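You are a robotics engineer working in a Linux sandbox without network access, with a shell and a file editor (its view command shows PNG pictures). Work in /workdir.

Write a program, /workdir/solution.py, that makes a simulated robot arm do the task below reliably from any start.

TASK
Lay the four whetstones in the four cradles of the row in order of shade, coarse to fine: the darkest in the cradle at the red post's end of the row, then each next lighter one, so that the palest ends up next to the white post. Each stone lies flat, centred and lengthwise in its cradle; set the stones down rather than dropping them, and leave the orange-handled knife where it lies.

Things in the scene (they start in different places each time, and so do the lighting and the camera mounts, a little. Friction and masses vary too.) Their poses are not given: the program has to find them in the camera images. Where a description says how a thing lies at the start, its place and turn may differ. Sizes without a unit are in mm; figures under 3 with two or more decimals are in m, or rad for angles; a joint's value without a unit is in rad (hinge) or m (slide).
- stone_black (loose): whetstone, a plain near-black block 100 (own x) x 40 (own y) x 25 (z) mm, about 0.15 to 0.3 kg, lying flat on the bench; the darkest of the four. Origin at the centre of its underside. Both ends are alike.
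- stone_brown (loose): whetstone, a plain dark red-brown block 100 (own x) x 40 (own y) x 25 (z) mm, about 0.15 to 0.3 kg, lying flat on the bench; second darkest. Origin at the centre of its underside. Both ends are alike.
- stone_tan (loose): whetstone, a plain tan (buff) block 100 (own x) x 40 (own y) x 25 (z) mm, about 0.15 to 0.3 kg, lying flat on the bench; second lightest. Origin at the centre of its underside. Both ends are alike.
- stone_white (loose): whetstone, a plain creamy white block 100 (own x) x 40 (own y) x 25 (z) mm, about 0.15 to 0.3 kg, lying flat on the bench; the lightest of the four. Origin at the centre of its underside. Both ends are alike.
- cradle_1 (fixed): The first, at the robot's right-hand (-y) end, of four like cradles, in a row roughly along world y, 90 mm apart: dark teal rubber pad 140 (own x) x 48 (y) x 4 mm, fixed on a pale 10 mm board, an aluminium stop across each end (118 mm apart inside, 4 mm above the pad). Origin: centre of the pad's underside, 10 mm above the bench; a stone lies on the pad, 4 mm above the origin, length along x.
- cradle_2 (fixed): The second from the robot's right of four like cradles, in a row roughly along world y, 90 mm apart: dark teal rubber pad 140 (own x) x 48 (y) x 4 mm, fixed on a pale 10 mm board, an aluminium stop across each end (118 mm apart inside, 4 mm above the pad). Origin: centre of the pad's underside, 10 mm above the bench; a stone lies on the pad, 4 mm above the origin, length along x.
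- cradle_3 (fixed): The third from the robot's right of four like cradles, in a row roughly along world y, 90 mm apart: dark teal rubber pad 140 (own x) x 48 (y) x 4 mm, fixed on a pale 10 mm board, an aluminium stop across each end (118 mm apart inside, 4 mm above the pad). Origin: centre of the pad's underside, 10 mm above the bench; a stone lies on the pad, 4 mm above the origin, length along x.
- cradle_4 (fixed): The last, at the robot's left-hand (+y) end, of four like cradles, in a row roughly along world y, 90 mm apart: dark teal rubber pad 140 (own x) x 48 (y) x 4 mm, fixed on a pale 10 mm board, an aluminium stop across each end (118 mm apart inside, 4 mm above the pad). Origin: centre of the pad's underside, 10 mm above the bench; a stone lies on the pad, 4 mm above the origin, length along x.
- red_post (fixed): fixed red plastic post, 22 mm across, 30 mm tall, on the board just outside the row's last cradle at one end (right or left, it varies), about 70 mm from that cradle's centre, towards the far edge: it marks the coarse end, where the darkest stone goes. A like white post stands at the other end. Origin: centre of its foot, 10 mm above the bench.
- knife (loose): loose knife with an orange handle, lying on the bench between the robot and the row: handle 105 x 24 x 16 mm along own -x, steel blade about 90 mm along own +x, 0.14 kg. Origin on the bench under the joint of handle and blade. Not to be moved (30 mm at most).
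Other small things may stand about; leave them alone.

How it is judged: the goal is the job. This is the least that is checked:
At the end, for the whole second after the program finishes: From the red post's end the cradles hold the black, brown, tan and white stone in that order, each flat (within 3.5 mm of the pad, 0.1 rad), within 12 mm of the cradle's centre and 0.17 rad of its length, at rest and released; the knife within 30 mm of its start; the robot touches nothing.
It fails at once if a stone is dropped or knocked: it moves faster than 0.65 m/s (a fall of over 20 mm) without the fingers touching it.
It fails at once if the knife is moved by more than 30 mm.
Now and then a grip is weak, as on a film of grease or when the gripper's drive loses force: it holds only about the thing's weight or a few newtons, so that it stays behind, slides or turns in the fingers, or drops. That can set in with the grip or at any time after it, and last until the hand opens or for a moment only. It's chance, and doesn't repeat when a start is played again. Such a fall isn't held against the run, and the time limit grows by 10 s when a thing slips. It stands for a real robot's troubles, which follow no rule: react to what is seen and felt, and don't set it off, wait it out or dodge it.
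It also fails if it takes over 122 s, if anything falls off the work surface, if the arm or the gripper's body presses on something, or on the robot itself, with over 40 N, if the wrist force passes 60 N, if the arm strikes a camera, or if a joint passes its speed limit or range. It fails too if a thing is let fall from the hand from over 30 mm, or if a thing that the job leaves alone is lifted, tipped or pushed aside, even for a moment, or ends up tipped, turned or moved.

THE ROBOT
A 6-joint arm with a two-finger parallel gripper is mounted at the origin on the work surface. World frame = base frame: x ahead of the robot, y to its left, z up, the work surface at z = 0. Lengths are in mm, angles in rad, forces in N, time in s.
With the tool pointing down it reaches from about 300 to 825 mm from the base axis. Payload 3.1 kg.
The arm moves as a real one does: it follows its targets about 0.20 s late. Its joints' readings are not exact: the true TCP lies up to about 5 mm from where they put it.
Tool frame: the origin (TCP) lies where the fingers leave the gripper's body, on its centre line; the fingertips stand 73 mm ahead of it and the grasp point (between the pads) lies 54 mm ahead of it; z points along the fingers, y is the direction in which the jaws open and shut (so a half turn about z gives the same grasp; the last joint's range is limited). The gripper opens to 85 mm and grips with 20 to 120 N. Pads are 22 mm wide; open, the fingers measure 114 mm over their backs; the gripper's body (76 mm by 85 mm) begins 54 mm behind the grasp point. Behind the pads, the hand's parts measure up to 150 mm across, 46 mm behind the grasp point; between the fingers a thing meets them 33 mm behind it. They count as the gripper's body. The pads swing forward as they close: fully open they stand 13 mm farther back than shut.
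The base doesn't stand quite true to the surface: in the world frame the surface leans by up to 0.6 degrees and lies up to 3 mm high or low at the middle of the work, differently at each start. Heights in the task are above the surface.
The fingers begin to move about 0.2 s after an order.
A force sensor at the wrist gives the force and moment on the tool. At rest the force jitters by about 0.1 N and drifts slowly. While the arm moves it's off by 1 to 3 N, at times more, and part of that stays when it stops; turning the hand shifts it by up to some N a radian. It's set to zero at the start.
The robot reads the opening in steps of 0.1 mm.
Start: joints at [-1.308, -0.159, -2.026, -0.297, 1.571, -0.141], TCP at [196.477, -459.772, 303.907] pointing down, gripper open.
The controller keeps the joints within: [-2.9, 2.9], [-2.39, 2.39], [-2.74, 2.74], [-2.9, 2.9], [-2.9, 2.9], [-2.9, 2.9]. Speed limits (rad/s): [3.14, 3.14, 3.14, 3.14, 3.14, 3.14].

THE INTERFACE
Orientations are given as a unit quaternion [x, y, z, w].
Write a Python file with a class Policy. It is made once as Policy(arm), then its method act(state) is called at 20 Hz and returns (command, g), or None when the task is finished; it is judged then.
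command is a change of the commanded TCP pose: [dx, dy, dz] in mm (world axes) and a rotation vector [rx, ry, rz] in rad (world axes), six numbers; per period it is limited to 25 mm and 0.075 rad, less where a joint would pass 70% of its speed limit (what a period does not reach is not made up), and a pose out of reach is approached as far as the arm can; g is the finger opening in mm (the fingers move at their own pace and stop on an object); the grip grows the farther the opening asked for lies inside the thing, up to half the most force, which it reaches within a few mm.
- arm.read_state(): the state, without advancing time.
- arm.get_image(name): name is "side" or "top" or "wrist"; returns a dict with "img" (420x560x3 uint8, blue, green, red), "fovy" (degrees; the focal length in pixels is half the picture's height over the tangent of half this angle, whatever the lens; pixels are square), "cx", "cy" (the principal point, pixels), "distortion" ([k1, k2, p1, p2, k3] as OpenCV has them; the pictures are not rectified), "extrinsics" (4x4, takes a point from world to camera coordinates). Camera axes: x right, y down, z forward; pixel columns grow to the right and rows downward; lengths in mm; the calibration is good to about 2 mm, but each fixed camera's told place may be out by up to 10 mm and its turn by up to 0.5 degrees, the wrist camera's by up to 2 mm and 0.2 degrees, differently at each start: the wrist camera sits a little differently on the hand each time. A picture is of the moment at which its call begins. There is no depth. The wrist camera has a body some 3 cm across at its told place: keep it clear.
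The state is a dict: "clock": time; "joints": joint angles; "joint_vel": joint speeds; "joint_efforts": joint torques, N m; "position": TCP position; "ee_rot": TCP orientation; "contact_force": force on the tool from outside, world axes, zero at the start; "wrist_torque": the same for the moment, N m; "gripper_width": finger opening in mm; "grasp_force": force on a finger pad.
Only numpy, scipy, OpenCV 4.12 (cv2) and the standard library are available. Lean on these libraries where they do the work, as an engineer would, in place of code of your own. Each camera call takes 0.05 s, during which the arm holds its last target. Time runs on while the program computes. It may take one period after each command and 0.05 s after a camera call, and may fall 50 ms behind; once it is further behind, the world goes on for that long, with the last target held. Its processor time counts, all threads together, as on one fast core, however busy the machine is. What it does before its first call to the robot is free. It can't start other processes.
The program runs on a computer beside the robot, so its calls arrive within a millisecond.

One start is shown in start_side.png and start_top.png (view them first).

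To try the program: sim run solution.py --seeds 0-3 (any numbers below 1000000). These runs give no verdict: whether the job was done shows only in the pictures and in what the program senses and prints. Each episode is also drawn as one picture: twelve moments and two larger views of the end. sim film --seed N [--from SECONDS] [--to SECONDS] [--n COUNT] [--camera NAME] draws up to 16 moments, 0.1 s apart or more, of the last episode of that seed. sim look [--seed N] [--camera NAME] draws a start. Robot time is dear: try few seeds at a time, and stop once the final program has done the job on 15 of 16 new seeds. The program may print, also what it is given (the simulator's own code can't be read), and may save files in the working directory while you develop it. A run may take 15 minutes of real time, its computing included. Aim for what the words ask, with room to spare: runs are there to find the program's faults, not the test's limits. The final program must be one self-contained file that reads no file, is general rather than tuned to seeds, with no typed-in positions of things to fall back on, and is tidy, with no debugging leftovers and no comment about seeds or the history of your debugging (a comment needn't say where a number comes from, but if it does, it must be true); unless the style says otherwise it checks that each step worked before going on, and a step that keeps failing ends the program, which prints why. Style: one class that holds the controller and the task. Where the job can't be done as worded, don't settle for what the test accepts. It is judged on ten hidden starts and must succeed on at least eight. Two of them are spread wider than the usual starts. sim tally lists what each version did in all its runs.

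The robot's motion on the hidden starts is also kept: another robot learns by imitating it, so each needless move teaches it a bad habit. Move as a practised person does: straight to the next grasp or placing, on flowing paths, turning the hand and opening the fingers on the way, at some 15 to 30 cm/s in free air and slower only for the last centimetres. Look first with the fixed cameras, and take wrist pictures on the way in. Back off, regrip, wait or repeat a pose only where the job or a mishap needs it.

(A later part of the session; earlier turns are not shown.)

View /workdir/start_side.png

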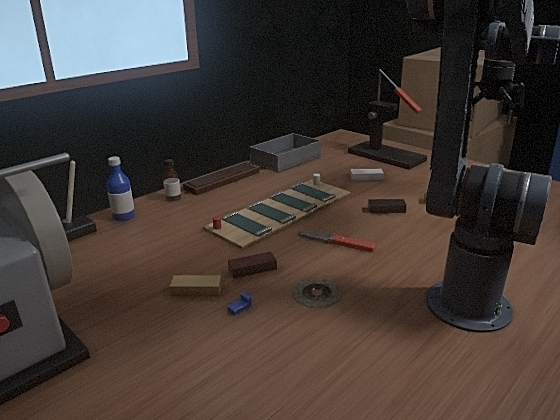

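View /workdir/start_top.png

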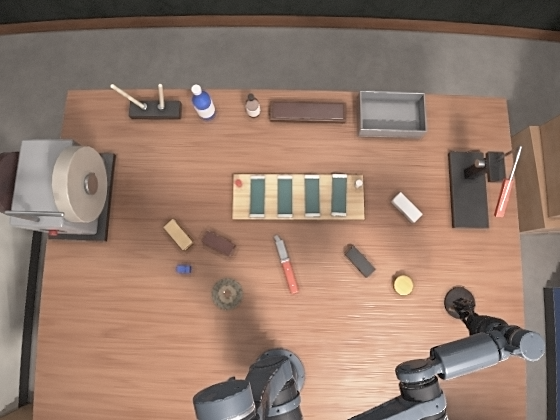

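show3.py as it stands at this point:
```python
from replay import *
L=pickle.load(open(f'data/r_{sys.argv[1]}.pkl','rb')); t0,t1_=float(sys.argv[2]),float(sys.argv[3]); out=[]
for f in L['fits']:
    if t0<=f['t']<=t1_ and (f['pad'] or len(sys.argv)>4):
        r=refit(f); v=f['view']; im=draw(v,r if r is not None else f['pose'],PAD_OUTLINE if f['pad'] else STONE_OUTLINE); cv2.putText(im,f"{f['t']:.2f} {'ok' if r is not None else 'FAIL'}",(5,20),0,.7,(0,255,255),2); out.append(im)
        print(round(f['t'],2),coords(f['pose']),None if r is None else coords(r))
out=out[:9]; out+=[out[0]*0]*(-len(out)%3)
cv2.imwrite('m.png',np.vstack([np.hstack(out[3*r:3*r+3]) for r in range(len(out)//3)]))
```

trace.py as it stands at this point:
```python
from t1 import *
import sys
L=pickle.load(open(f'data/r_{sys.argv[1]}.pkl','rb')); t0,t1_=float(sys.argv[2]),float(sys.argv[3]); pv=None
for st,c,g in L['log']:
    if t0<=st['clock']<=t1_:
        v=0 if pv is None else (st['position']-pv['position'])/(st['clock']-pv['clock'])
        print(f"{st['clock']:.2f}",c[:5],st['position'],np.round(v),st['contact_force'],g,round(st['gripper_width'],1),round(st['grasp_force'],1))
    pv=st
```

```bash
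cd /workdir && md5sum solution.py && cat solution.py
```

```bash
cd /workdir && python3 show3.py 2094317769 15 20 all; python3 trace.py 2094317769 14.5 20 | head -120; cat tail.py
```

```text
23cacd595db83af0bd906a3b6ee40eae  solution.py
"""Lay four whetstones in their cradles, the darkest next to the red post.

The fixed cameras give the layout. Wrist pictures taken on the way in refine it: the
outlines of the stones and the pads are fitted to the colour edges in the picture.
Each stone is lowered until the wrist feels the pad, and is checked once it is let go.

Poses are 4x4 matrices or coordinates (x, y, z, yaw, pitch, roll), in mm and rad.
All frames have z up. A stone's origin is the centre of its top face, a cradle's the
centre of its pad's top. The hand's is the TCP, with x towards the wrist camera.
"""
import functools
import itertools

import cv2
import numpy as np
from scipy.optimize import least_squares, linear_sum_assignment
from scipy.spatial.transform import Rotation

# The things
NAMES = ("black", "brown", "tan", "white")
LENGTH, WIDTH, HEIGHT = 100.0, 40.0, 25.0
PAD_LENGTH, PAD_WIDTH, PAD_THICKNESS, PAD_TOP = 140.0, 48.0, 4.0, 14.0
BETWEEN_STOPS = 118.0
BOARD_REACH = (76.0, 72.0)  # how far the board extends from a cradle's centre
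CRADLE_OFFSETS = (np.arange(4) - 1.5) * 90.0

# Colours are (log brightness, log(R/G), log(G/B))
STONE_COLOURS = np.array([[4.4, 0.05, 0.02], [4.6, 0.31, 0.06], [5.2, 0.13, 0.23], [5.4, 0.02, 0.01]])
STONE_SPREADS = np.array([[0.3, 0.04, 0.03], [0.3, 0.06, 0.03], [0.3, 0.04, 0.05], [0.25, 0.03, 0.03]])
HANDLE_REDNESS = 0.38  # the knife's handle is redder than this, the stones and the bench are not
COLOUR_WEIGHTS = np.array([0.25, 1.0, 1.4], np.float32)

# The robot
PERIOD = 0.05
START = np.array([196.477, -459.772, 303.907, -1.167, 0.0, 0.0])  # the first commanded pose
TOOL_FLIP = np.diag([1.0, -1.0, -1.0])
ARM_OFFSET = 70.0        # of the TCP from the plane of the arm
WRIST_RANGE = 2.8
CAMERA_REACH = 85.0      # from the tool axis to the far side of the wrist camera
SIDE_LIMIT = 510.0       # |y| beyond which the camera is better turned inwards
FINGER_LENGTH = 70.0     # when closed on a stone
OPEN, SHUT = 60.0, 30.0

# The motion
SPEED, RISE_SPEED, SINK_SPEED, CREEP_SPEED = 270.0, 190.0, 140.0, 18.0
ACCELERATION, BRAKING = 900.0, 650.0
TURN_RADIUS = 230.0      # one radian counts as this many mm of travel
GRIP_DEPTH = 17.0        # of the fingertips below a stone's top
VIEW_HEIGHT = 100.0      # of the hand above its grasp on the way to a stone
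CARRY_HEIGHT = 46.0      # of a carried stone above the pads
OVERSHOOT = 14.0         # how far below a pad the hand aims while it feels for it
PRESS_SHIFT = 1.5        # how far the arm gives outwards as it presses a stone down
TOUCH_FORCE, BUMP_FORCE = 4.0, 10.0
TRIES = 5


def frame(x=0.0, y=0.0, z=0.0, yaw=0.0, pitch=0.0, roll=0.0):
    pose = np.eye(4)
    pose[:3, :3] = Rotation.from_euler("ZYX", [yaw, pitch, roll]).as_matrix()
    pose[:3, 3] = x, y, z
    return pose


def coords(pose, near_yaw=0.0):
    """The coordinates of a pose, with the yaw within half a turn of near_yaw."""
    yaw, pitch, roll = Rotation.from_matrix(pose[:3, :3]).as_euler("ZYX")
    return np.r_[pose[:3, 3], near_yaw + wrap(yaw - near_yaw), pitch, roll]


def wrap(angle, period=2 * np.pi):
    return (angle + period / 2) % period - period / 2


def span(change):
    """The length of a change of coordinates, level travel or turning, whichever takes longer."""
    return max(np.linalg.norm(change[:2]), TURN_RADIUS * np.linalg.norm(change[3:]), 1e-9)


def transform(pose, points):
    return np.asarray(points) @ pose[:3, :3].T + pose[:3, 3]


def grid(xs, ys, z):
    """Points of a level plane, indexed [y, x]."""
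    return np.stack(np.meshgrid(xs, ys, float(z)), -1)[:, :, 0]


def project(view, points):
    """Pixels of world points. Written out because cv2.projectPoints is slow on whole grids."""
    p = transform(np.asarray(view["extrinsics"]), points)
    x, y = (p[..., i] / np.maximum(p[..., 2], 1.0) for i in (0, 1))
    k1, k2, p1, p2, k3 = view["distortion"]
    r2 = np.minimum(x * x + y * y, 2.0)
    radial = 1 + r2 * (k1 + r2 * (k2 + r2 * k3))
    focal = view["img"].shape[0] / 2 / np.tan(np.radians(view["fovy"]) / 2)
    return np.stack([view["cx"] + focal * (x * radial + 2 * p1 * x * y + p2 * (r2 + 2 * x * x)),
                     view["cy"] + focal * (y * radial + 2 * p2 * x * y + p1 * (r2 + 2 * y * y))], -1)


def sample(image, pixels, border=cv2.BORDER_REPLICATE):
    """The image's values at an array of pixels."""
    flat = pixels.reshape(len(pixels), -1, 2).astype(np.float32)
    values = cv2.remap(image, flat, None, cv2.INTER_LINEAR, borderMode=border)
    return values.reshape(pixels.shape[:-1] + image.shape[2:])


def colour(bgr):
    """Log brightness, log(R/G) and log(G/B). Shadows hardly change the last two."""
    mix = np.array([[1 / 3, 1 / 3, 1 / 3], [0, -1, 1], [-1, 1, 0]], np.float32)
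    return np.log(bgr.astype(np.float32) + 12) @ mix.T


def colours_at(view, points):
    return colour(sample(view["img"], project(view, points)))


def unlike_stone(i, colours, inner):
    """From 0 to 1, how far colours are from that of stone i, as it looks among the inner samples."""
    colours = colours * COLOUR_WEIGHTS
    distance = np.linalg.norm(colours[inner] - STONE_COLOURS[i] * COLOUR_WEIGHTS, axis=1)
    face = np.median(colours[inner][distance <= np.percentile(distance, 40)], 0)
    return 1 - np.exp(-np.linalg.norm(colours - face, axis=-1) / 0.3)


def unlike_cradle(colours, _inner):
    """From 0 to 1, how warm colours are: the board is, the teal pad and its grey stops are not."""
    return 1 - np.exp(-np.maximum(colours[..., 1] + colours[..., 2] - 0.03, 0) / 0.2)


def outline(length, width, thickness):
    """A slab's top as short pieces of edge: the points along each, its outward normal, and the thickness."""
    along = np.linspace(-2.5, 2.5, 6)
    points, normals = [], []
    for sign in (1, -1):
        for x in np.linspace(-1, 1, 17) * (length / 2 - 5):
            points.append(grid(x + along, sign * width / 2, 0)[0])
            normals.append((0, sign, 0))
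        for y in np.linspace(-1, 1, 7) * (width / 2 - 6):
            points.append(grid(sign * length / 2, y + along, 0)[:, 0])
            normals.append((sign, 0, 0))
    return np.array(points), np.array(normals, float), thickness


STONE_CORNERS = np.array(list(itertools.product((-LENGTH / 2, LENGTH / 2), (-WIDTH / 2, WIDTH / 2), (-HEIGHT, 0))))
STONE_OUTLINE = outline(LENGTH, WIDTH, HEIGHT)
PAD_OUTLINE = outline(PAD_LENGTH, PAD_WIDTH, PAD_THICKNESS)


class Policy:
    """The task is a generator that yields one command per period."""

    def __init__(self, arm):
        cv2.setNumThreads(1)
        self.arm = arm
        self.state = None
        self.load = 0.0           # smoothed upward force on the hand
        self.command = START.copy()
        self.velocity = np.zeros(6)
        self.last_step = 0.0
        self.opening = OPEN
        self.clear_height = 0.0   # the hand rises to this before it moves sideways
        self.bench = 0.0          # height of the bench as the arm's readings have it
        self.cradles = []         # pose of each stone's cradle
        self.stones = []          # pose of each stone
        self.blocks = []          # poses of what might be stones in the top view
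        self.block_costs = None   # [stone, block]: how badly that block passes for that stone
        self.unmeasured = []      # the poses that the wrist camera has yet to confirm
        self.corrections = 0      # how many it has confirmed
        self.grasped_at = {}      # where each stone lay when it was last grasped
        self.in_doubt = set()     # laid stones that could not be seen after a mishap beside them
        self.bumps = []           # fingertip places at which a descent was stopped
        self.in_hand = None       # pose of the held stone in the hand's frame
        self.grip_seen = False    # whether the latest picture bore that pose out
        self.task = self._task()

    def act(self, state):
        self.state = state
        self.load += 0.3 * (state["contact_force"][2] - self.load)
        try:
            return next(self.task, None)
        except RuntimeError as reason:
            print(f"Giving up: {reason}.")
            return None

    # ---------------------------------------------------------------------------- the task

    def _task(self):
        self._survey()
        queue = self._plan_order()
        laid, tries = [], [0] * len(NAMES)
        while queue:
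            i = queue[0]
            tries[i] += 1
            if tries[i] > TRIES:
                raise RuntimeError(f"the {NAMES[i]} stone is not in its cradle after {TRIES} tries")
            if i in self.in_doubt:
                trouble = "may have been knocked"
            else:
                trouble = (yield from self._pick(i)) or (yield from self._place(i))
            if trouble:
                print(f"The {NAMES[i]} stone {trouble}.")
                yield from self._find_again(i, laid)
            handled = [i] + laid
            laid = [k for k in handled if k not in self.in_doubt and self._seated(k)]
            queue = [k for k in handled if k not in laid] + queue[1:]
        yield from self._move(self.command + (0, 0, 60, 0, 0, 0))
        print("All four stones lie in their cradles.")

    def _plan_order(self):
        """The order with the least travel, counting it as a detour to carry a stone over one that is laid."""
        places = [coords(cradle) for cradle in self.cradles]

        @functools.cache
        def travel(previous, i):
            start = self.command if previous is None else places[previous]
            grasp = self._choose_grasp(i, start)[0]
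            return span(grasp - start) + span(places[i] - grasp)

        @functools.cache
        def crosses(i, k):
            path = np.linspace(self.stones[i][:3, 3], places[i][:3], 20)
            return (abs(transform(np.linalg.inv(self.cradles[k]), path)[:, :2]) < (85, 35)).all(1).any()

        def cost(order):
            return (sum(travel(previous, i) for previous, i in zip((None,) + order, order))
                    + 120 * sum(crosses(i, k) for k, i in itertools.combinations(order, 2)))

        return list(min(itertools.permutations(range(len(NAMES))), key=cost))

    def _choose_grasp(self, i, start):
        """The hand's coordinates for grasping stone i, and how far along it from its centre that is.

        The grasp is central and needs the least turning, unless the fingers or the camera lack room.
        """
        options = []
        for half_turns, along in itertools.product((0, 1), (0, -10, 10, -20, 20)):
            hand = self.stones[i] @ frame(yaw=half_turns * np.pi) @ frame(along, 0, FINGER_LENGTH - GRIP_DEPTH)
            x, y = hand[:2, 3]
            base_angle = np.arctan2(y, x) - np.arcsin(ARM_OFFSET / np.hypot(x, y))
            grasp = coords(hand, base_angle)
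            if abs(grasp[3] - base_angle) > WRIST_RANGE:
                continue
            tips = self._fingertips(hand)
            gaps = [np.linalg.norm(tips - bump, axis=1).min() for bump in self.bumps]
            for k, other in enumerate(self.stones):
                if k != i:
                    outside = abs(transform(np.linalg.inv(other), tips)[:, :2]) - (LENGTH / 2, WIDTH / 2)
                    gaps.append(outside.max(1).min())
            turning = abs(grasp[3] - start[3]) + abs(grasp[3] - coords(self.cradles[i])[3])
            overhang = abs(y + CAMERA_REACH * np.sin(grasp[3])) - SIDE_LIMIT
            cost = 10 * turning + abs(along) + 3 * max(overhang, 0) + 8 * sum(max(8 - gap, 0) for gap in gaps)
            options.append((cost, grasp, along))
        return min(options, key=lambda option: option[0])[1:]

    @staticmethod
    def _fingertips(hand):
        reach = OPEN / 2 + 5
        return transform(hand, grid([-10, 0, 10], [-reach, reach], -FINGER_LENGTH).reshape(-1, 3))

    def _pick(self, i):
        """Reach for stone i and close on it. Returns what went wrong, if anything."""
        planned, along = self._choose_grasp(i, self.command)

        def grasp():
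            stone = self._facing(self.stones[i], planned[3])
            return coords(stone @ frame(along, 0, FINGER_LENGTH - GRIP_DEPTH), planned[3])

        self.opening = OPEN
        if not (yield from self._home_in(grasp, lambda: self._measure_stone(i), VIEW_HEIGHT, (50, GRIP_DEPTH + 6))):
            return "is not where it was thought to be"

        # A stone that has strayed may lie against something, so the hand feels its way down to it.
        place, on_bench = self.stones[i][:3, 3], self._support(i, self.stones[i])[1]
        strayed = np.linalg.norm(place - self.grasped_at.get(i, place)) > 8
        slow_zone, slow_speed = (28, 25) if strayed or self.bumps else (10, 60)
        goal, resting, deadline = grasp(), self.load, self.state["clock"] + 4
        while self.command[2] > goal[2] + 0.1 or self.state["position"][2] > goal[2] + 12:
            if self.state["clock"] > deadline:
                return "could not be reached"
            yield self._step(goal, slow_zone, slow_speed)
            if self.state["contact_force"][2] - resting > BUMP_FORCE:
                yield self._stop_sinking()
                if self.command[2] > goal[2] + 9:
                    self.bumps += list(self._fingertips(self._hand())[[1, 4]])
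                    self.clear_height = goal[2] + GRIP_DEPTH + 5
                    return "is hard to get at: a finger met something"
                goal = self.command.copy()  # deep enough to grip

        yield from self._close(goal)
        self.clear_height = goal[2] + 22
        self.grasped_at[i], self.bumps = place, []
        if abs(self.state["gripper_width"] - WIDTH) > 3.5:
            yield from self._let_go()
            return "was not caught squarely"
        x, _, z = transform(np.linalg.inv(self._hand()), place)
        self.in_hand = frame(x, 0, z)
        if on_bench:
            # The stone lay on the bench, which tells how high it must be to meet the pad.
            self.cradles[i][2, 3] = place[2] - HEIGHT + PAD_TOP
            self.bench += 0.5 * (place[2] - HEIGHT - self.bench)
        return None

    def _place(self, i):
        """Carry the held stone to its cradle, set it down and check it. Returns what went wrong, if anything."""
        def release():
            return coords(self.cradles[i] @ frame(-PRESS_SHIFT, 0, HEIGHT) @ np.linalg.inv(self.in_hand))

        def look():
            view = self._wrist_view()
            self._measure_held(i, view)
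            return self._measure_cradle(i, view, view["hand"] @ self.in_hand)

        def lifted():
            self._measure_held(i, self._wrist_view())

        arrived = yield from self._home_in(release, look, CARRY_HEIGHT, (22, 10), lifted)
        if not arrived and not self._dropped():
            print(f"The {NAMES[i]} stone's cradle is hard to see: going by the last sighting.")

        # The hand aims below the pad and creeps the last part, from higher up if the grip is in doubt.
< truncated lines 322-555 >
...tones."""
        self.block_costs[i, [block is self.stones[i] for block in self.blocks]] += 100
        unseen = [k for k, stone in enumerate(self.stones) if self._is_unmeasured(stone)]
        taken = np.array([not self._is_unmeasured(block) for block in self.blocks])
        costs = self.block_costs + 100 * taken
        for k, j in zip(unseen, linear_sum_assignment(costs[unseen])[1]):
            if costs[k, j] > 1:
                raise RuntimeError(f"nothing else in view looks like the {NAMES[k]} stone")
            self.stones[k] = self.blocks[j]

    @staticmethod
    def _find_row(view):
        """Pose of the middle of the row of cradles, from its four teal stripes."""
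        step, half_x, half_y = 4.0, 36, 54
        points = grid(np.arange(300, 920, step), np.arange(-540, 540, step), PAD_TOP)
        teal = np.clip(-colours_at(view, points)[..., 1], -0.15, 0.15)
        window = grid(np.arange(-half_x, half_x + 1) * step, np.arange(-half_y, half_y + 1) * step, 0)
        found = []
        for yaw in np.radians(np.arange(-30, 31, 2)):
            p = transform(frame(yaw=-yaw), window)
            inside = (abs(p[..., 0]) < BETWEEN_STOPS / 2) & (abs(p[..., 1]) < 195)
            pads = inside & (abs(p[..., 1, None] - CRADLE_OFFSETS).min(-1) < PAD_WIDTH / 2)
            wood = inside & ~pads
            kernel = (pads / pads.sum() - wood / wood.sum()).astype(np.float32)
            _, score, _, (i, j) = cv2.minMaxLoc(cv2.matchTemplate(teal, kernel, cv2.TM_CCORR))
            found.append((score, *points[j + half_y, i + half_x], yaw))
        score, *place = max(found)
        if score < 0.03:
            raise RuntimeError("the row of cradles is not to be seen")
        return frame(*place)

    @staticmethod
    def _find_blocks(view, centre, within, yaws, step, count, allowed=None):
        """The best stone-sized, evenly coloured level rectangles around centre: (score, pose, colour)."""
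        reach = np.asarray(within) + LENGTH / 2 + 14
        points = grid(*(np.arange(-r, r, step) for r in reach), 0) + centre
        colours = colours_at(view, points)
        plan = colours * COLOUR_WEIGHTS
        plan = np.dstack([plan, (plan * plan).sum(-1)])
        rows, columns = plan.shape[:2]
        long, wide = (int(size / step) // 2 * 2 + 1 for size in (LENGTH - 16, WIDTH - 14))
        sum_colours = np.array([[1.0, 1.0, 1.0, 0.0]])
        scores = []
        for yaw in yaws:
            c, s = abs(np.cos(yaw)), abs(np.sin(yaw))
            size = int(columns * c + rows * s), int(columns * s + rows * c)
            turn = cv2.getRotationMatrix2D(((columns - 1) / 2, (rows - 1) / 2), np.degrees(yaw), 1)
            turn[:, 2] += (size[0] - columns) / 2, (size[1] - rows) / 2
            turned = cv2.warpAffine(plan, turn, size, borderMode=cv2.BORDER_REPLICATE)
            face = cv2.blur(turned, (long, wide))
            variance = face[..., 3] - cv2.transform(face * face, sum_colours)
            contrasts = []
            for axis, strip, offset in ((0, (long, 1), WIDTH / 2 + 5), (1, (1, wide), LENGTH / 2 + 5)):
                beside = cv2.blur(turned, strip)
                for sign in (1, -1):
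                    change = np.roll(beside, sign * round(offset / step), axis) - face
                    contrasts.append(np.sqrt(cv2.transform(change * change, sum_colours)))
            contrast = 0.6 * np.min(contrasts, 0) + 0.4 * np.mean(contrasts, 0)
            score = contrast / (np.sqrt(np.maximum(variance, 0)) + 0.04)
            scores.append(cv2.warpAffine(score, turn, (columns, rows),
                                         flags=cv2.INTER_LINEAR | cv2.WARP_INVERSE_MAP))
        scores = np.array(scores)
        best = scores.max(0) * (abs(points - centre)[..., :2] <= within).all(-1)
        if allowed is not None:
            best *= allowed(points)
        blocks = []
        for _ in range(count):
            _, score, _, (i, j) = cv2.minMaxLoc(best)
            if score < 0.5:
                break
            shade = colours[j - 2:j + 3, i - 2:i + 3].mean((0, 1))
            blocks.append((score, frame(*points[j, i], yaws[scores[:, j, i].argmax()]), shade))
            cv2.circle(best, (i, j), int(36 / step), 0, -1)
        return blocks

    @staticmethod
    def _colour_misfit(seen):
        """How unlike each of the four stones a colour is, allowing for glare, which pales it."""
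        misfits = []
        for glare in (0.0, 0.3, 0.6):
            expected = STONE_COLOURS * (1, 1 - glare, 1 - glare) + (glare, 0, 0)
            distance = (((seen[..., None, :] - expected) / STONE_SPREADS) ** 2).sum(-1)
            misfits.append(np.log1p(distance / 4 + glare))
        return np.min(misfits, 0)

    # ---------------------------------------------------------------------------- the wrist camera

    def _wrist_view(self):
        """A wrist picture, with the hand's pose and a mask of what the fingers leave clear."""
        self.state = self.arm.read_state()
        view = dict(self.arm.get_image("wrist"), hand=self._hand())
        view["clear"] = np.ones(view["img"].shape[:2], np.float32)
        gap = self.state["gripper_width"] / 2
        finger = np.array([(13, gap - 2, -72), (13, gap + 11, -72), (-14, gap - 2, -72), (-14, gap - 2, -20),
                           (16, gap - 8, -20), (20, gap + 20, -45), (24, 75, -15), (-14, 75, -15)])
        for side in (1, -1):
            self._hide(view, transform(view["hand"], finger * (1, side, 1)))
        return view

    @staticmethod
    def _hide(view, corners):
        cv2.fillConvexPoly(view["clear"], cv2.convexHull(project(view, corners).astype(np.int32)), 0)

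    def _is_unmeasured(self, pose):
        return any(pose is other for other in self.unmeasured)

    def _confirm(self, poses, i, pose):
        """Record a measured pose. The top camera errs much alike for all, so the unseen move by the mean error."""
        if self._is_unmeasured(poses[i]):
            self.unmeasured = [other for other in self.unmeasured if other is not poses[i]]
            self.corrections += 1
            for other in self.unmeasured:
                other[:2, 3] += (pose[:2, 3] - poses[i][:2, 3]) / self.corrections
        poses[i] = pose

    def _passes_for(self, i, shade):
        misfit = self._colour_misfit(shade)
        return misfit[i] < min(misfit.min() + 0.55, 1.6)

    def _support(self, i, pose):
        """How high stone i would rest at a pose, on the bench, the board or other stones, and whether on bare bench."""
        if i not in self.grasped_at:
            return self.bench, True
        footprint = transform(pose, grid(np.linspace(-45, 45, 7), [-16, 0, 16], 0))
        heights = np.full(footprint.shape[:2], self.bench)
        slabs = [(cradle, BOARD_REACH) for cradle in self.cradles]
        slabs += [(stone, (LENGTH / 2, WIDTH / 2)) for k, stone in enumerate(self.stones) if k != i]
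        for slab, reach in slabs:
            over = (abs(transform(np.linalg.inv(slab), footprint)[..., :2]) < reach).all(-1)
            heights[over] = np.maximum(heights[over], slab[2, 3])
        return max(heights[1, 3], (heights.min() + heights.max()) / 2), heights.max() == self.bench

    def _fit_stone(self, i, view, pose, search):
        """Fit stone i lying near a pose, and record the result if it has that stone's colour."""
        height, on_bench = self._support(i, pose)
        x, y, _, yaw, _, _ = coords(pose)
        slack = (8, 8, 3, 0.1, 0.003, 0.003) if on_bench else (8, 8, 2, 0.1, 0.08, 0.06)
        pose = self._fit(view, frame(x, y, height + HEIGHT, yaw), STONE_OUTLINE,
                         functools.partial(unlike_stone, i), slack, search)
        if pose is None:
            return False
        face = colours_at(view, transform(pose, grid(np.arange(-40, 41, 8), [-10, 0, 10], 0)))
        if not self._passes_for(i, np.median(face, (0, 1))):
            return False
        x, y, z, yaw, _, _ = coords(pose)
        if not on_bench:
            z = np.clip(z, height + HEIGHT - 3, height + HEIGHT + 3)  # a tilt makes the fitted height unsure
        self._confirm(self.stones, i, frame(x, y, z, yaw))
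        return True

    def _measure_stone(self, i):
        """Refine the pose of stone i, which lies about below the hand."""
        view, pose = self._wrist_view(), self.stones[i]
        if self._is_unmeasured(pose):
            yaws = coords(pose)[3] + np.radians([-12, -6, 0, 6, 12])
            blocks = self._find_blocks(view, (*pose[:2, 3], self.bench + HEIGHT), (35, 35), yaws, 2.5, 1)
            if blocks and blocks[0][0] > 1.8 and self._fit_stone(i, view, blocks[0][1], 14):
                return True
        return self._fit_stone(i, view, pose, 22)

    def _search(self, i, view, place, within):
        """Look for stone i around a place, at any turn, tilted or on top of something."""
        def is_other_stone(pose):
            return any(np.linalg.norm(pose[:2, 3] - other[:2, 3]) < 28 and abs(pose[:3, 0] @ other[:3, 0]) > 0.9
                       for k, other in enumerate(self.stones) if k != i)

        blocks = [block for rise in (3, 18, 36) for block in
                  self._find_blocks(view, (*place, self.bench + HEIGHT + rise), (within, within),
                                    np.radians(np.arange(0, 180, 10)), 4.0, 6)
                  if self._passes_for(i, block[2]) and not is_other_stone(block[1])]
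        blocks.sort(key=lambda block: self._colour_misfit(block[2])[i] - np.log(min(block[0], 3.5)))
        return any(self._fit_stone(i, view, pose, 20) for _, pose, _ in blocks[:5])

    def _measure_held(self, i, view):
        """Follow the held stone, which may have slid or swung between the pads."""
        pose = self._fit(view, view["hand"] @ self.in_hand, STONE_OUTLINE, functools.partial(unlike_stone, i),
                         (3, 1.5, 5, 0.005, 0.12, 0.005), 22)
        self.grip_seen = pose is not None
        if pose is None:
            return
        x, y, z, _, pitch, _ = coords(np.linalg.inv(view["hand"]) @ pose)
        old_x, _, old_z, _, old_pitch, _ = coords(self.in_hand)
        if abs(x - old_x) < 4 and abs(z - old_z) < 6 and abs(pitch - old_pitch) < 0.13:
            x, z, pitch = old_x, old_z, old_pitch  # too little to be told from the picture's noise
        self.in_hand = frame(x, y, z, 0, pitch)

    def _measure_cradle(self, i, view, stone):
        """Refine the pose of cradle i from the part of it that a stone at the given pose leaves in view."""
        view = dict(view, clear=view["clear"].copy())
        self._hide(view, transform(stone, STONE_CORNERS * 1.02))
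        pose = self._fit(view, self.cradles[i], PAD_OUTLINE, unlike_cradle, (8, 8, 1.5, 0.03, 0.002, 0.002), 50)
        if pose is not None:
            self._confirm(self.cradles, i, pose)
        return pose is not None

    @staticmethod
    def _fit(view, pose, model, unlike, slack, search):
        """Fit an outline to the edges at which unlike(), of the picture's colours, rises.

        slack is the uncertainty of the pose along and about its own axes, search the distance in
        pixels over which edges are sought. Chamfers and blur shift each side a little in or out,
        which is fitted too. Returns the pose, or None if the edges do not bear it out.
        """
        points, normals, thickness = model
        sides = np.array([normals[:, axis] == sign for axis in (0, 1) for sign in (1, -1)])
        apart = np.linalg.norm(points.mean(1) - points.mean(1)[:, None], axis=-1)
        neighbours = (sides.T @ sides) * np.exp(-0.5 * (apart / 8) ** 2)

        def placed(scaled, depth=0.0):
            """The outline for unknowns in units of their uncertainty: six of pose, one common inset, one a side."""
            inset = 0.4 + 0.5 * scaled[6] + 0.5 * scaled[7:] @ sides
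            shift = inset[:, None] * normals + (0, 0, depth)
            return transform(pose @ frame(*scaled[:6] * slack), points - shift[:, None])

        unknowns = np.eye(11)
        scaled = np.zeros(len(unknowns))
        for reach in (search, search // 3 + 3, 5):
            pixels = project(view, placed(scaled))
            tangents = pixels[:, -1] - pixels[:, 0]
            outward = tangents[:, ::-1] * (1, -1) / np.linalg.norm(tangents, axis=1, keepdims=True)
            from_centre = pixels.mean(1) - pixels.mean((0, 1))
            outward *= np.sign((from_centre * outward).sum(1, keepdims=True))

            offsets = np.arange(-reach - 4, reach + 5)
            scans = pixels[:, :, None] + offsets[:, None] * outward[:, None, None]
            clear = (sample(view["clear"], scans, cv2.BORDER_CONSTANT) > 0.99).all(1)
            inner = clear & (offsets < -2)
            if inner.sum() < 10:
                return None
            profiles = unlike(colour(sample(view["img"], scans).mean(1)), inner)
            change = np.gradient(cv2.GaussianBlur(profiles, (9, 1), 1.5), axis=1)
            clear = cv2.erode(clear.astype(np.uint8), np.ones((1, 7))) > 0
            change = neighbours @ (change * clear) / (neighbours @ clear + 1e-9)
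            strength = np.sqrt(np.maximum(abs(change) - 0.004, 0))
            # Where a side face shows, its lower edge follows the upper one at a known distance.
            flank = ((project(view, placed(scaled, thickness)) - pixels).mean(1) * outward).sum(1)
            lower = np.arange(len(offsets)) + np.maximum(flank, 0).round().astype(int)[:, None]
            rise = strength + 0.85 * np.take_along_axis(strength, np.minimum(lower, len(offsets) - 1), 1)
            rise *= clear * (change > 0) * np.exp(-0.5 * (offsets / (1.5 * reach)) ** 2)
            peak = rise[:, 4:-4].argmax(1) + 4
            before, at, after = (rise[np.arange(len(rise)), peak + i] for i in (-1, 0, 1))
            found = offsets[peak] + np.clip((after - before) / (4 * at - 2 * before - 2 * after + 1e-9), -1, 1)
            edges = pixels.mean(1) + found[:, None] * outward
            in_view = clear[:, reach + 4]
            use = in_view & (at > 0.1)
            if use.sum() < 6:
                return None

            def misses(scaled):
                return ((project(view, placed(scaled).mean(1)) - edges) * outward).sum(1)

            # The misses are close to linear in the pose, so one Jacobian serves a whole pass.
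            miss, noise = misses(scaled), reach / 4
            slope = np.transpose([(misses(scaled + 0.01 * axis) - miss) / 0.01 for axis in unknowns])
            a = np.vstack([slope[use] / noise, unknowns])
            b = np.r_[(miss - slope @ scaled)[use] / noise, np.zeros(len(unknowns))]
            scaled = least_squares(lambda s: a @ s + b, scaled, lambda s: a.copy(), loss="soft_l1", ftol=1e-3).x

        good = use & (abs(misses(scaled)) < 2.5)
        needed = (sides[0] | sides[1], sides[2], sides[3])
        if any(good[side].sum() < max(1, 0.5 * in_view[side].sum()) for side in needed):
            return None
        return pose @ frame(*scaled[:6] * slack)
```

```text
16.2 [372.69 194.19  40.94   0.79   0.01   0.01] [374.36 194.25  41.31   0.79  -0.01   0.01]
17.35 [588.41  50.56  77.51   0.19   0.01   0.  ] [592.68  53.03  81.23   0.2   -0.26   0.  ]
17.35 [629.53  25.55   9.82   0.08  -0.     0.  ] None
17.85 [628.77  17.68  74.69   0.07  -0.08  -0.  ] [627.88  16.26  67.42   0.06   0.05  -0.  ]
17.85 [629.53  25.55   9.82   0.08  -0.     0.  ] [628.83  24.68  10.     0.08  -0.     0.  ]
18.4 [625.83  24.22  48.64   0.08   0.03  -0.  ] [624.15  23.88  45.13   0.06   0.07  -0.  ]
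18.4 [628.83  24.68  10.     0.08  -0.     0.  ] [629.13  24.95  10.15   0.07  -0.     0.  ]
19.4 [628.65  24.86  33.66   0.08  -0.    -0.  ] [623.75  23.85  33.73   0.09   0.05  -0.  ]
19.4 [629.13  24.95  10.15   0.07  -0.     0.  ] [629.63  24.91  10.28   0.07  -0.     0.  ]
14.50 [379.41 195.35 171.25   0.85   0.  ] [412.06 163.29 180.82] [-171.  191.    2.] [-2.51 -3.84 -0.61] 60.0 60.1 0.0
14.60 [372.79 200.94 157.5    0.83  -0.  ] [396.89 180.75 179.98] [-152.  175.   -8.] [-3.68 -3.34 -0.56] 60.0 60.1 0.0
14.65 [371.8  201.28 150.5    0.82  -0.  ] [391.96 184.93 178.63] [-99.  84. -27.] [-2.02 -3.41  0.35] 60.0 60.1 0.0
14.70 [372.48 200.13 143.5    0.8   -0.  ] [386.83 189.67 175.5 ] [-103.   95.  -63.] [-2.79 -3.03 -1.22] 60.0 60.1 0.0
14.75 [373.38 199.02 136.5    0.79  -0.  ] [382.47 194.25 171.37] [-87.  92. -83.] [-3.17 -2.51  0.86] 60.0 60.1 0.0
14.80 [373.44 198.95 129.5    0.79   0.  ] [378.93 197.3  165.26] [ -71.   61. -122.] [-2.42 -2.73  0.61] 60.0 60.1 0.0
14.85 [373.44 198.95 122.5    0.79   0.  ] [376.62 199.03 158.52] [ -46.   35. -135.] [-2.74 -2.04 -0.84] 60.0 60.1 0.0
14.90 [375.05 197.98 115.5    0.8    0.  ] [375.4  199.92 151.74] [ -24.   18. -136.] [-3.51 -3.28  0.08] 60.0 60.1 0.0
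15.00 [375.2 197.9 101.5   0.8   0. ] [374.03 200.46 138.2 ] [ -14.    5. -135.] [-3.56 -3.6  -0.95] 60.0 60.1 0.0
15.05 [375.2 197.9  94.5   0.8   0. ] [373.98 200.6  133.03] [  -1.    3. -103.] [-3.01 -2.13 -0.03] 60.0 60.1 0.0
15.10 [375.2 197.9  87.5   0.8   0. ] [374.81 200.87 127.62] [  16.    6. -108.] [-2.81 -2.27  0.8 ] 60.0 60.1 0.0
15.15 [375.2  197.9   81.76   0.8    0.  ] [375.11 200.88 120.  ] [   6.    0. -153.] [-2.97 -2.64 -0.35] 60.0 60.1 0.0
15.20 [375.2  197.9   78.27   0.8    0.  ] [375.06 200.92 111.9 ] [  -1.    1. -162.] [-2.36 -2.46 -0.2 ] 60.0 60.1 0.0
15.25 [375.2  197.9   75.27   0.8    0.  ] [375.16 200.93 104.3 ] [   2.    0. -152.] [-2.37 -2.18 -0.47] 60.0 60.1 0.0
15.30 [375.2  197.9   73.82   0.8    0.  ] [375.1  200.87  97.32] [  -1.   -1. -140.] [-2.7  -2.55 -0.44] 60.0 60.1 0.0
15.35 [375.2  197.9   73.82   0.8    0.  ] [375.   200.88  91.43] [  -2.    0. -118.] [-3.11 -2.44 -0.36] 60.0 60.1 0.0
15.40 [375.2  197.9   73.82   0.8    0.  ] [374.94 200.83  86.62] [ -1.  -1. -96.] [-2.47 -3.09 -0.8 ] 60.0 60.1 0.0
15.45 [375.2  197.9   73.82   0.8    0.  ] [374.81 200.79  82.99] [ -2.  -1. -73.] [-2.47 -3.51 -0.37] 30.0 60.1 0.0
15.50 [375.2  197.9   73.82   0.8    0.  ] [374.86 200.74  80.57] [  1.  -1. -48.] [-2.22 -2.94  0.03] 30.0 60.1 0.0
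15.55 [375.2  197.9   73.82   0.8    0.  ] [374.95 200.48  78.81] [  2.  -5. -35.] [-2.42 -3.18  0.01] 30.0 60.1 0.0
15.60 [375.2  197.9   73.82   0.8    0.  ] [374.89 200.31  77.49] [ -1.  -3. -27.] [-2.52 -3.26  0.07] 30.0 60.1 0.0
15.65 [375.2  197.9   73.82   0.8    0.  ] [374.81 200.15  76.51] [ -1.  -3. -20.] [-2.62 -3.17  0.02] 30.0 60.1 0.0
15.70 [375.2  197.9   73.82   0.8    0.  ] [374.8  199.92  75.81] [ -0.  -5. -14.] [-2.68 -3.03 -0.17] 30.0 54.1 0.0
15.75 [375.2  197.9   73.82   0.8    0.  ] [374.86 199.53  75.26] [  1.  -8. -11.] [-2.7  -3.23 -0.16] 30.0 46.8 0.0
15.80 [375.2  197.9   76.07   0.8    0.  ] [374.96 199.32  74.99] [ 2. -4. -5.] [-9.64 -4.55 19.78] 30.0 39.5 23.1
15.85 [375.2  197.9   80.57   0.8    0.  ] [375.47 199.11  75.27] [10. -4.  6.] [-3.   -3.35 10.06] 30.0 38.7 64.4
15.90 [375.2  197.9   87.32   0.8    0.  ] [375.54 198.94  75.29] [ 1. -3.  0.] [-3.1  -2.83  4.08] 30.0 38.7 64.0
15.95 [375.2  197.9   96.32   0.8    0.  ] [375.46 198.84  75.32] [-2. -2.  1.] [-1.44 -1.84  1.83] 30.0 38.7 63.6
16.00 [377.06 196.63 105.82   0.79  -0.  ] [374.58 198.    75.66] [-18. -17.   7.] [-3.22 -3.27 -2.92] 30.0 38.7 63.1
16.05 [380.79 194.1  114.77   0.78  -0.  ] [374.08 197.62  78.47] [-10.  -8.  56.] [-2.8  -3.87 -3.05] 30.0 38.7 63.1
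16.10 [386.37 190.31 122.11   0.77  -0.  ] [373.91 197.34  83.48] [ -3.  -6. 100.] [-2.39 -2.74 -2.38] 30.0 38.7 63.2
16.15 [393.81 185.26 127.82   0.75  -0.  ] [373.38 196.47  88.96] [-11. -17. 110.] [-3.11 -2.71 -2.44] 30.0 38.7 63.2
16.20 [403.12 178.94 131.9    0.72  -0.  ] [374.06 195.09  95.1 ] [ 14. -28. 123.] [-3.66 -2.16 -2.54] 30.0 38.7 63.1
16.30 [414.31 171.39 134.36   0.69  -0.  ] [381.69 190.73 109.45] [ 76. -44. 143.] [-1.71 -3.13 -0.32] 30.0 38.7 63.2
16.35 [425.51 163.84 134.99   0.66  -0.  ] [385.57 188.24 114.59] [ 78. -50. 103.] [-3.06 -1.83 -0.81] 30.0 38.7 63.2
16.40 [436.7  156.29 134.99   0.63  -0.  ] [390.63 184.58 118.52] [101. -73.  79.] [-3.79 -3.04 -1.46] 30.0 38.7 63.2
16.45 [447.89 148.75 134.99   0.59  -0.  ] [397.69 179.95 122.03] [141. -93.  70.] [-3.11 -2.44 -2.04] 30.0 38.7 63.1
16.50 [459.09 141.2  134.99   0.56  -0.  ] [406.39 174.46 126.01] [ 174. -110.   79.] [-4.47 -2.72 -2.  ] 30.0 38.7 63.2
16.55 [470.28 133.65 134.99   0.53  -0.  ] [416.45 168.38 129.05] [ 201. -122.   61.] [-3.29 -3.76 -1.95] 30.0 38.7 63.2
16.60 [481.47 126.1  134.99   0.5   -0.  ] [426.54 161.72 130.47] [ 202. -133.   28.] [-3.1  -3.17 -2.18] 30.0 38.7 63.2
16.65 [492.67 118.56 134.99   0.47  -0.  ] [436.94 154.71 131.23] [ 208. -140.   15.] [-3.33 -1.45 -2.48] 30.0 38.7 63.1
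16.70 [503.86 111.01 134.99   0.44  -0.  ] [447.68 147.53 131.71] [ 215. -144.   10.] [-1.48 -1.78 -2.57] 30.0 38.7 63.1
16.75 [515.05 103.46 134.99   0.4   -0.  ] [458.61 140.22 132.01] [ 219. -146.    6.] [-2.8  -2.56 -2.55] 30.0 38.7 63.1
16.80 [526.24  95.91 134.99   0.37  -0.  ] [469.63 132.83 132.16] [ 220. -148.    3.] [-2.36 -1.95 -3.24] 30.0 38.7 63.1
16.85 [537.44  88.37 134.99   0.34  -0.  ] [480.72 125.39 132.22] [ 222. -149.    1.] [-2.61 -1.93 -2.95] 30.0 38.7 63.1
16.90 [548.63  80.82 134.99   0.31  -0.  ] [491.86 117.93 132.24] [ 223. -149.    0.] [-2.73 -2.78 -2.84] 30.0 38.7 63.1
16.95 [559.82  73.27 134.99   0.28  -0.  ] [503.01 110.45 132.23] [ 223. -149.   -0.] [-3.01 -2.32 -2.39] 30.0 38.7 63.1
17.00 [571.02  65.72 134.99   0.25  -0.  ] [514.19 102.95 132.18] [ 224. -150.   -1.] [-3.07 -2.34 -1.19] 30.0 38.7 63.1
17.05 [582.21  58.17 134.99   0.21  -0.  ] [525.38  95.44 132.13] [ 224. -150.   -1.] [-3.55 -1.9  -1.28] 30.0 38.7 63.1
17.10 [592.78  51.05 134.99   0.18  -0.  ] [536.59  87.93 132.07] [ 224. -150.   -1.] [-2.35 -1.09 -1.72] 30.0 38.7 63.1
17.15 [602.    44.83 134.99   0.16  -0.  ] [547.79  80.41 131.99] [ 224. -150.   -2.] [-3.15 -1.83 -2.48] 30.0 38.7 63.1
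17.20 [609.88  39.52 134.99   0.14  -0.  ] [558.93  72.9  131.91] [ 223. -150.   -2.] [-3.93 -0.23 -2.14] 30.0 38.7 63.1
17.25 [616.4   35.12 134.99   0.12  -0.  ] [569.82  65.54 131.85] [ 218. -147.   -1.] [-2.23 -2.32 -1.53] 30.0 38.7 63.1
17.30 [621.58  31.62 132.74   0.1   -0.  ] [580.09  58.49 131.78] [ 206. -141.   -1.] [-2.3  -2.64 -1.98] 30.0 38.7 63.1
17.35 [626.49  28.5  130.68   0.09   0.01] [589.52  51.84 131.68] [ 188. -133.   -2.] [-2.65 -1.69 -2.64] 30.0 38.7 63.1
17.45 [634.6   23.94 130.41   0.07   0.06] [604.93  39.58 130.94] [ 154. -123.   -7.] [-1.77 -1.64 -1.79] 30.0 38.7 63.1
17.50 [637.15  22.94 130.41   0.07   0.09] [610.25  33.93 129.99] [ 106. -113.  -19.] [-2.51 -1.86 -2.67] 30.0 38.7 63.1
17.55 [637.89  23.28 130.41   0.07   0.14] [615.17  28.65 128.38] [  99. -106.  -32.] [-2.94 -1.65 -2.48] 30.0 38.7 63.1
17.60 [637.89  24.03 130.41   0.07   0.18] [620.23  24.15 126.96] [101. -90. -29.] [-2.55 -1.75 -2.82] 30.0 38.7 63.1
17.65 [637.89  24.64 130.29   0.08   0.21] [625.01  21.69 126.33] [ 96. -49. -13.] [-1.95 -1.51 -2.14] 30.0 38.7 63.1
17.70 [637.89  25.12 127.92   0.08   0.24] [628.77  19.86 125.99] [ 75. -37.  -7.] [-2.64 -1.19 -2.24] 30.0 38.7 63.2
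17.75 [637.89  25.47 123.31   0.08   0.25] [631.39  18.92 125.79] [ 52. -19.  -4.] [-2.43 -1.97 -1.83] 30.0 38.7 63.2
17.80 [637.89  25.68 117.55   0.08   0.26] [633.16  18.35 125.6 ] [ 35. -11.  -4.] [-2.33 -0.99 -1.43] 30.0 38.7 63.2
17.85 [637.49  25.86 114.04   0.08   0.27] [634.4   17.73 124.94] [ 25. -12. -13.] [-2.22 -1.23 -1.2 ] 30.0 38.7 63.2
17.95 [635.62  26.03 113.77   0.08   0.24] [635.15  16.67 120.25] [  8. -11. -47.] [-3.05 -2.   -1.86] 30.0 38.7 63.2
18.00 [634.26  25.99 117.01   0.08   0.21] [634.89  16.38 117.33] [ -5.  -6. -58.] [-2.56 -1.27 -1.6 ] 30.0 38.7 63.2
18.05 [632.98  25.88 118.     0.08   0.18] [634.77  16.51 115.06] [ -2.   3. -45.] [-1.81 -1.81 -1.83] 30.0 38.7 63.2
18.10 [632.01  25.79 116.74   0.08   0.16] [634.56  17.6  114.14] [ -4.  22. -19.] [-3.39 -1.33 -3.12] 30.0 38.7 63.2
18.15 [631.33  25.73 113.23   0.08   0.14] [635.96  19.1  115.17] [28. 30. 21.] [-0.82 -1.34  0.12] 30.0 38.7 63.2
18.20 [630.95  25.7  108.97   0.08   0.13] [635.13  20.71 113.8 ] [-17.  32. -27.] [-2.37 -1.87 -1.29] 30.0 38.7 63.2
18.25 [630.89  25.69 105.34   0.08   0.13] [633.6   22.03 111.74] [-31.  26. -41.] [-2.94 -1.51 -1.59] 30.0 38.7 63.2
18.30 [630.89  25.69 103.16   0.08   0.13] [632.69  23.26 110.07] [-18.  25. -33.] [-2.48 -1.44 -0.9 ] 30.0 38.7 63.2
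18.35 [630.89  25.69 102.78   0.08   0.13] [631.89  24.45 107.95] [-16.  24. -42.] [-2.1  -1.45 -1.66] 30.0 38.7 63.2
18.40 [631.18  26.16 100.16   0.07   0.13] [631.11  25.51 106.29] [-16.  21. -33.] [-3.09 -0.96 -2.45] 30.0 38.7 63.2
18.50 [631.18  26.16  95.56   0.07   0.13] [631.42  27.26 105.83] [ 3. 18. -5.] [-2.17 -1.59 -1.14] 30.0 38.7 63.2
18.55 [631.18  26.16  94.66   0.07   0.13] [631.45  27.5  105.01] [  1.   5. -17.] [-2.73 -1.16 -1.42] 30.0 38.7 63.2
18.60 [630.9   25.53  93.76   0.07   0.13] [631.59  27.07 103.54] [  3.  -9. -29.] [-2.54 -1.34 -1.12] 30.0 38.7 63.2
18.65 [630.96  25.53  92.86   0.07   0.13] [631.51  27.06 101.23] [ -2.  -0. -46.] [-2.39 -1.53 -1.77] 30.0 38.7 63.2
18.70 [631.19  25.37  91.96   0.07   0.13] [631.17  27.28  98.77] [ -7.   4. -49.] [-2.84 -1.42 -1.75] 30.0 38.7 63.2
18.75 [631.32  25.32  91.06   0.07   0.13] [630.99  27.36  96.86] [ -4.   2. -38.] [-3.09 -1.36 -1.83] 30.0 38.7 63.2
18.80 [631.31  25.33  90.16   0.07   0.13] [631.01  27.35  95.47] [  0.  -0. -28.] [-2.81 -1.32 -1.57] 30.0 38.7 63.2
18.85 [631.25  25.34  89.26   0.07   0.13] [631.09  27.33  94.27] [  2.  -0. -24.] [-2.7  -1.35 -1.44] 30.0 38.7 63.2
18.90 [631.2   25.44  88.36   0.07   0.13] [631.15  27.18  93.15] [  1.  -3. -22.] [-2.54 -1.07 -1.6 ] 30.0 38.7 63.2
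18.95 [631.16  25.75  87.46   0.07   0.13] [631.21  26.74  92.1 ] [  1.  -9. -21.] [-2.39 -1.2  -2.2 ] 30.0 38.7 63.2
19.00 [630.88  25.98  86.56   0.07   0.13] [631.62  26.42  91.78] [ 8. -6. -7.] [-3.46 -1.09  1.37] 30.0 38.7 63.5
19.05 [630.88  25.98  92.45   0.07   0.13] [632.01  26.21  91.45] [ 8. -4. -6.] [-4.79 -0.7   4.22] 30.0 38.7 63.8
19.10 [630.88  25.98  92.45   0.07   0.13] [632.47  26.05  91.32] [ 9. -3. -3.] [-4.39 -0.87  6.21] 60.0 38.7 63.9
19.15 [630.88  25.98  92.45   0.07   0.13] [632.55  26.03  91.23] [ 1. -1. -2.] [-4.34 -0.54  6.51] 60.0 38.7 64.1
19.20 [630.88  25.98  92.45   0.07   0.13] [632.54  26.05  91.22] [-0.  1. -0.] [-4.4  -1.02  6.49] 60.0 38.7 64.1
19.25 [630.88  25.98  92.45   0.07   0.13] [632.56  26.04  91.28] [ 0. -0.  1.] [-4.35 -0.97  6.19] 60.0 38.7 64.1
19.30 [630.88  25.98  92.45   0.07   0.13] [632.55  26.03  91.24] [-0. -0. -1.] [-4.35 -0.7   6.34] 60.0 38.7 64.1
19.35 [630.88  25.98  92.45   0.07   0.13] [631.96  25.99  90.31] [-12.  -1. -18.] [-2.43 -1.79  0.18] 60.0 44.6 0.0
19.40 [630.88  25.98  94.7    0.07   0.13] [630.91  26.04  89.17] [-21.   1. -23.] [-2.8  -1.37 -0.31] 60.0 51.9 0.0
19.50 [630.88  25.98 105.95   0.07   0.13] [630.52  26.03  88.97] [-4. -0. -2.] [-2.51 -1.49  0.12] 60.0 59.9 0.0
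19.55 [630.88  25.98 114.95   0.07   0.13] [630.26  26.12  89.16] [-5.  2.  4.] [-2.54 -1.37  0.13] 60.0 60.1 0.0
19.60 [629.52  24.18 124.45   0.08   0.13] [629.76  26.2   90.57] [-10.   1.  28.] [-2.56 -1.84 -0.52] 60.0 60.1 0.0
19.65 [626.8   20.6  133.95   0.09   0.13] [629.06  26.24  94.17] [-14.   1.  72.] [-2.43 -1.84 -0.6 ] 60.0 60.1 0.0
19.70 [622.72  15.22 143.45   0.11   0.13] [628.27  26.24  99.81] [-16.   0. 113.] [-2.25 -1.56 -0.56] 60.0 60.1 0.0
19.75 [617.28   8.05 152.95   0.13   0.12] [627.47  25.48 107.04] [-16. -15. 145.] [-2.89 -0.72 -0.05] 60.0 60.1 0.0
19.80 [610.48  -0.91 161.2    0.15   0.12] [626.89  23.83 115.97] [-11. -33. 179.] [-2.42 -0.53 -0.92] 60.0 60.1 0.0
19.85 [602.32 -11.67 167.82   0.18   0.11] [626.51  20.95 126.87] [ -8. -58. 218.] [-1.49 -0.72 -0.1 ] 60.0 60.1 0.0
19.90 [594.16 -22.42 172.82   0.21   0.1 ] [624.37  16.54 137.71] [-43. -88. 217.] [-1.84 -0.65  1.12] 60.0 60.1 0.0
19.95 [586.   -33.18 176.19   0.25   0.1 ] [620.07  10.42 146.86] [ -86. -122.  183.] [-1.72 -0.86  0.92] 60.0 60.1 0.0
20.00 [577.84 -43.93 177.93   0.28   0.09] [614.44   2.68 155.01] [-112. -155.  163.] [-2.07 -1.03  0.88] 60.0 60.1 0.0

import pickle as _pk, zlib as _z
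_Base=Policy
class Policy(_Base):
    def __init__(s,arm):
        super().__init__(arm); s.L=dict(log=[],fits=[],ev=[]); np.set_printoptions(precision=2,suppress=True,linewidth=200)
        g=arm.get_image; s.L['fixed']={}
        class A:
            read_state=staticmethod(arm.read_state)
            @staticmethod
            def get_image(n):
                v=g(n)
                if n!='wrist': s.L['fixed'][n]=v
                return v
        s.arm=A
    def _fit(s,view,pose,model,shade,slack,search):
        r=_Base._fit(view,pose,model,shade,slack,search)
        s.L['fits'].append(dict(t=s.state['clock'],view=dict(view,clear=view['clear'].astype(np.uint8)),pose=pose.copy(),pad=model is PAD_OUTLINE,shade=None if model is PAD_OUTLINE else shade.args[0],slack=slack,search=search,r=None if r is None else r.copy()))
        if r is None and not (model is PAD_OUTLINE and s.in_hand is not None and s.state['position'][2]>s.cradles[s.cur][2,3]+112): print(f"  t={s.state['clock']:.2f} fit failed pad={model is PAD_OUTLINE} slack={slack}")
        return r
    def _let_go(s):
        if s.in_hand is not None:
            i=s.cur; s.L['ev'].append(('touch',s.state['clock'])); s.note=f"inhand {coords(s.in_hand)[[0,1,2,4]]} touch dz {(s._hand()@s.in_hand)[2,3]-25-s.cradles[i][2,3]:.1f}"
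        yield from super()._let_go()
    def _pick(s,i):
        s.cur=i; s.note=''; r=yield from super()._pick(i); s.L['ev'].append(('grip',s.state['clock'])); s.pk=coords(s.stones[i])[:4]; return r
    def _place(s,i):
        r=yield from super()._place(i)
        q=coords(np.linalg.inv(s.cradles[i])@s.stones[i]); q[3]=np.degrees(wrap(q[3],np.pi))
        print(f"{s.state['clock']:.1f} {NAMES[i]} from {s.pk} {s.note} rel {q[:4]}"); return r
    def act(s,st):
        r=super().act(st); s.L['log'].append((st,s.command.copy(),s.opening))
        if r is None:
            s.L['fixed']['end']=s.arm.get_image('wrist'); s.L['fits']=s.L['fits'][-60:]
            k=_z.crc32(np.asarray(s.L['fixed']['top']['extrinsics']).tobytes()); print('key',k); _pk.dump(s.L,open(f'data/r_{k}.pkl','wb'))
        return r
```

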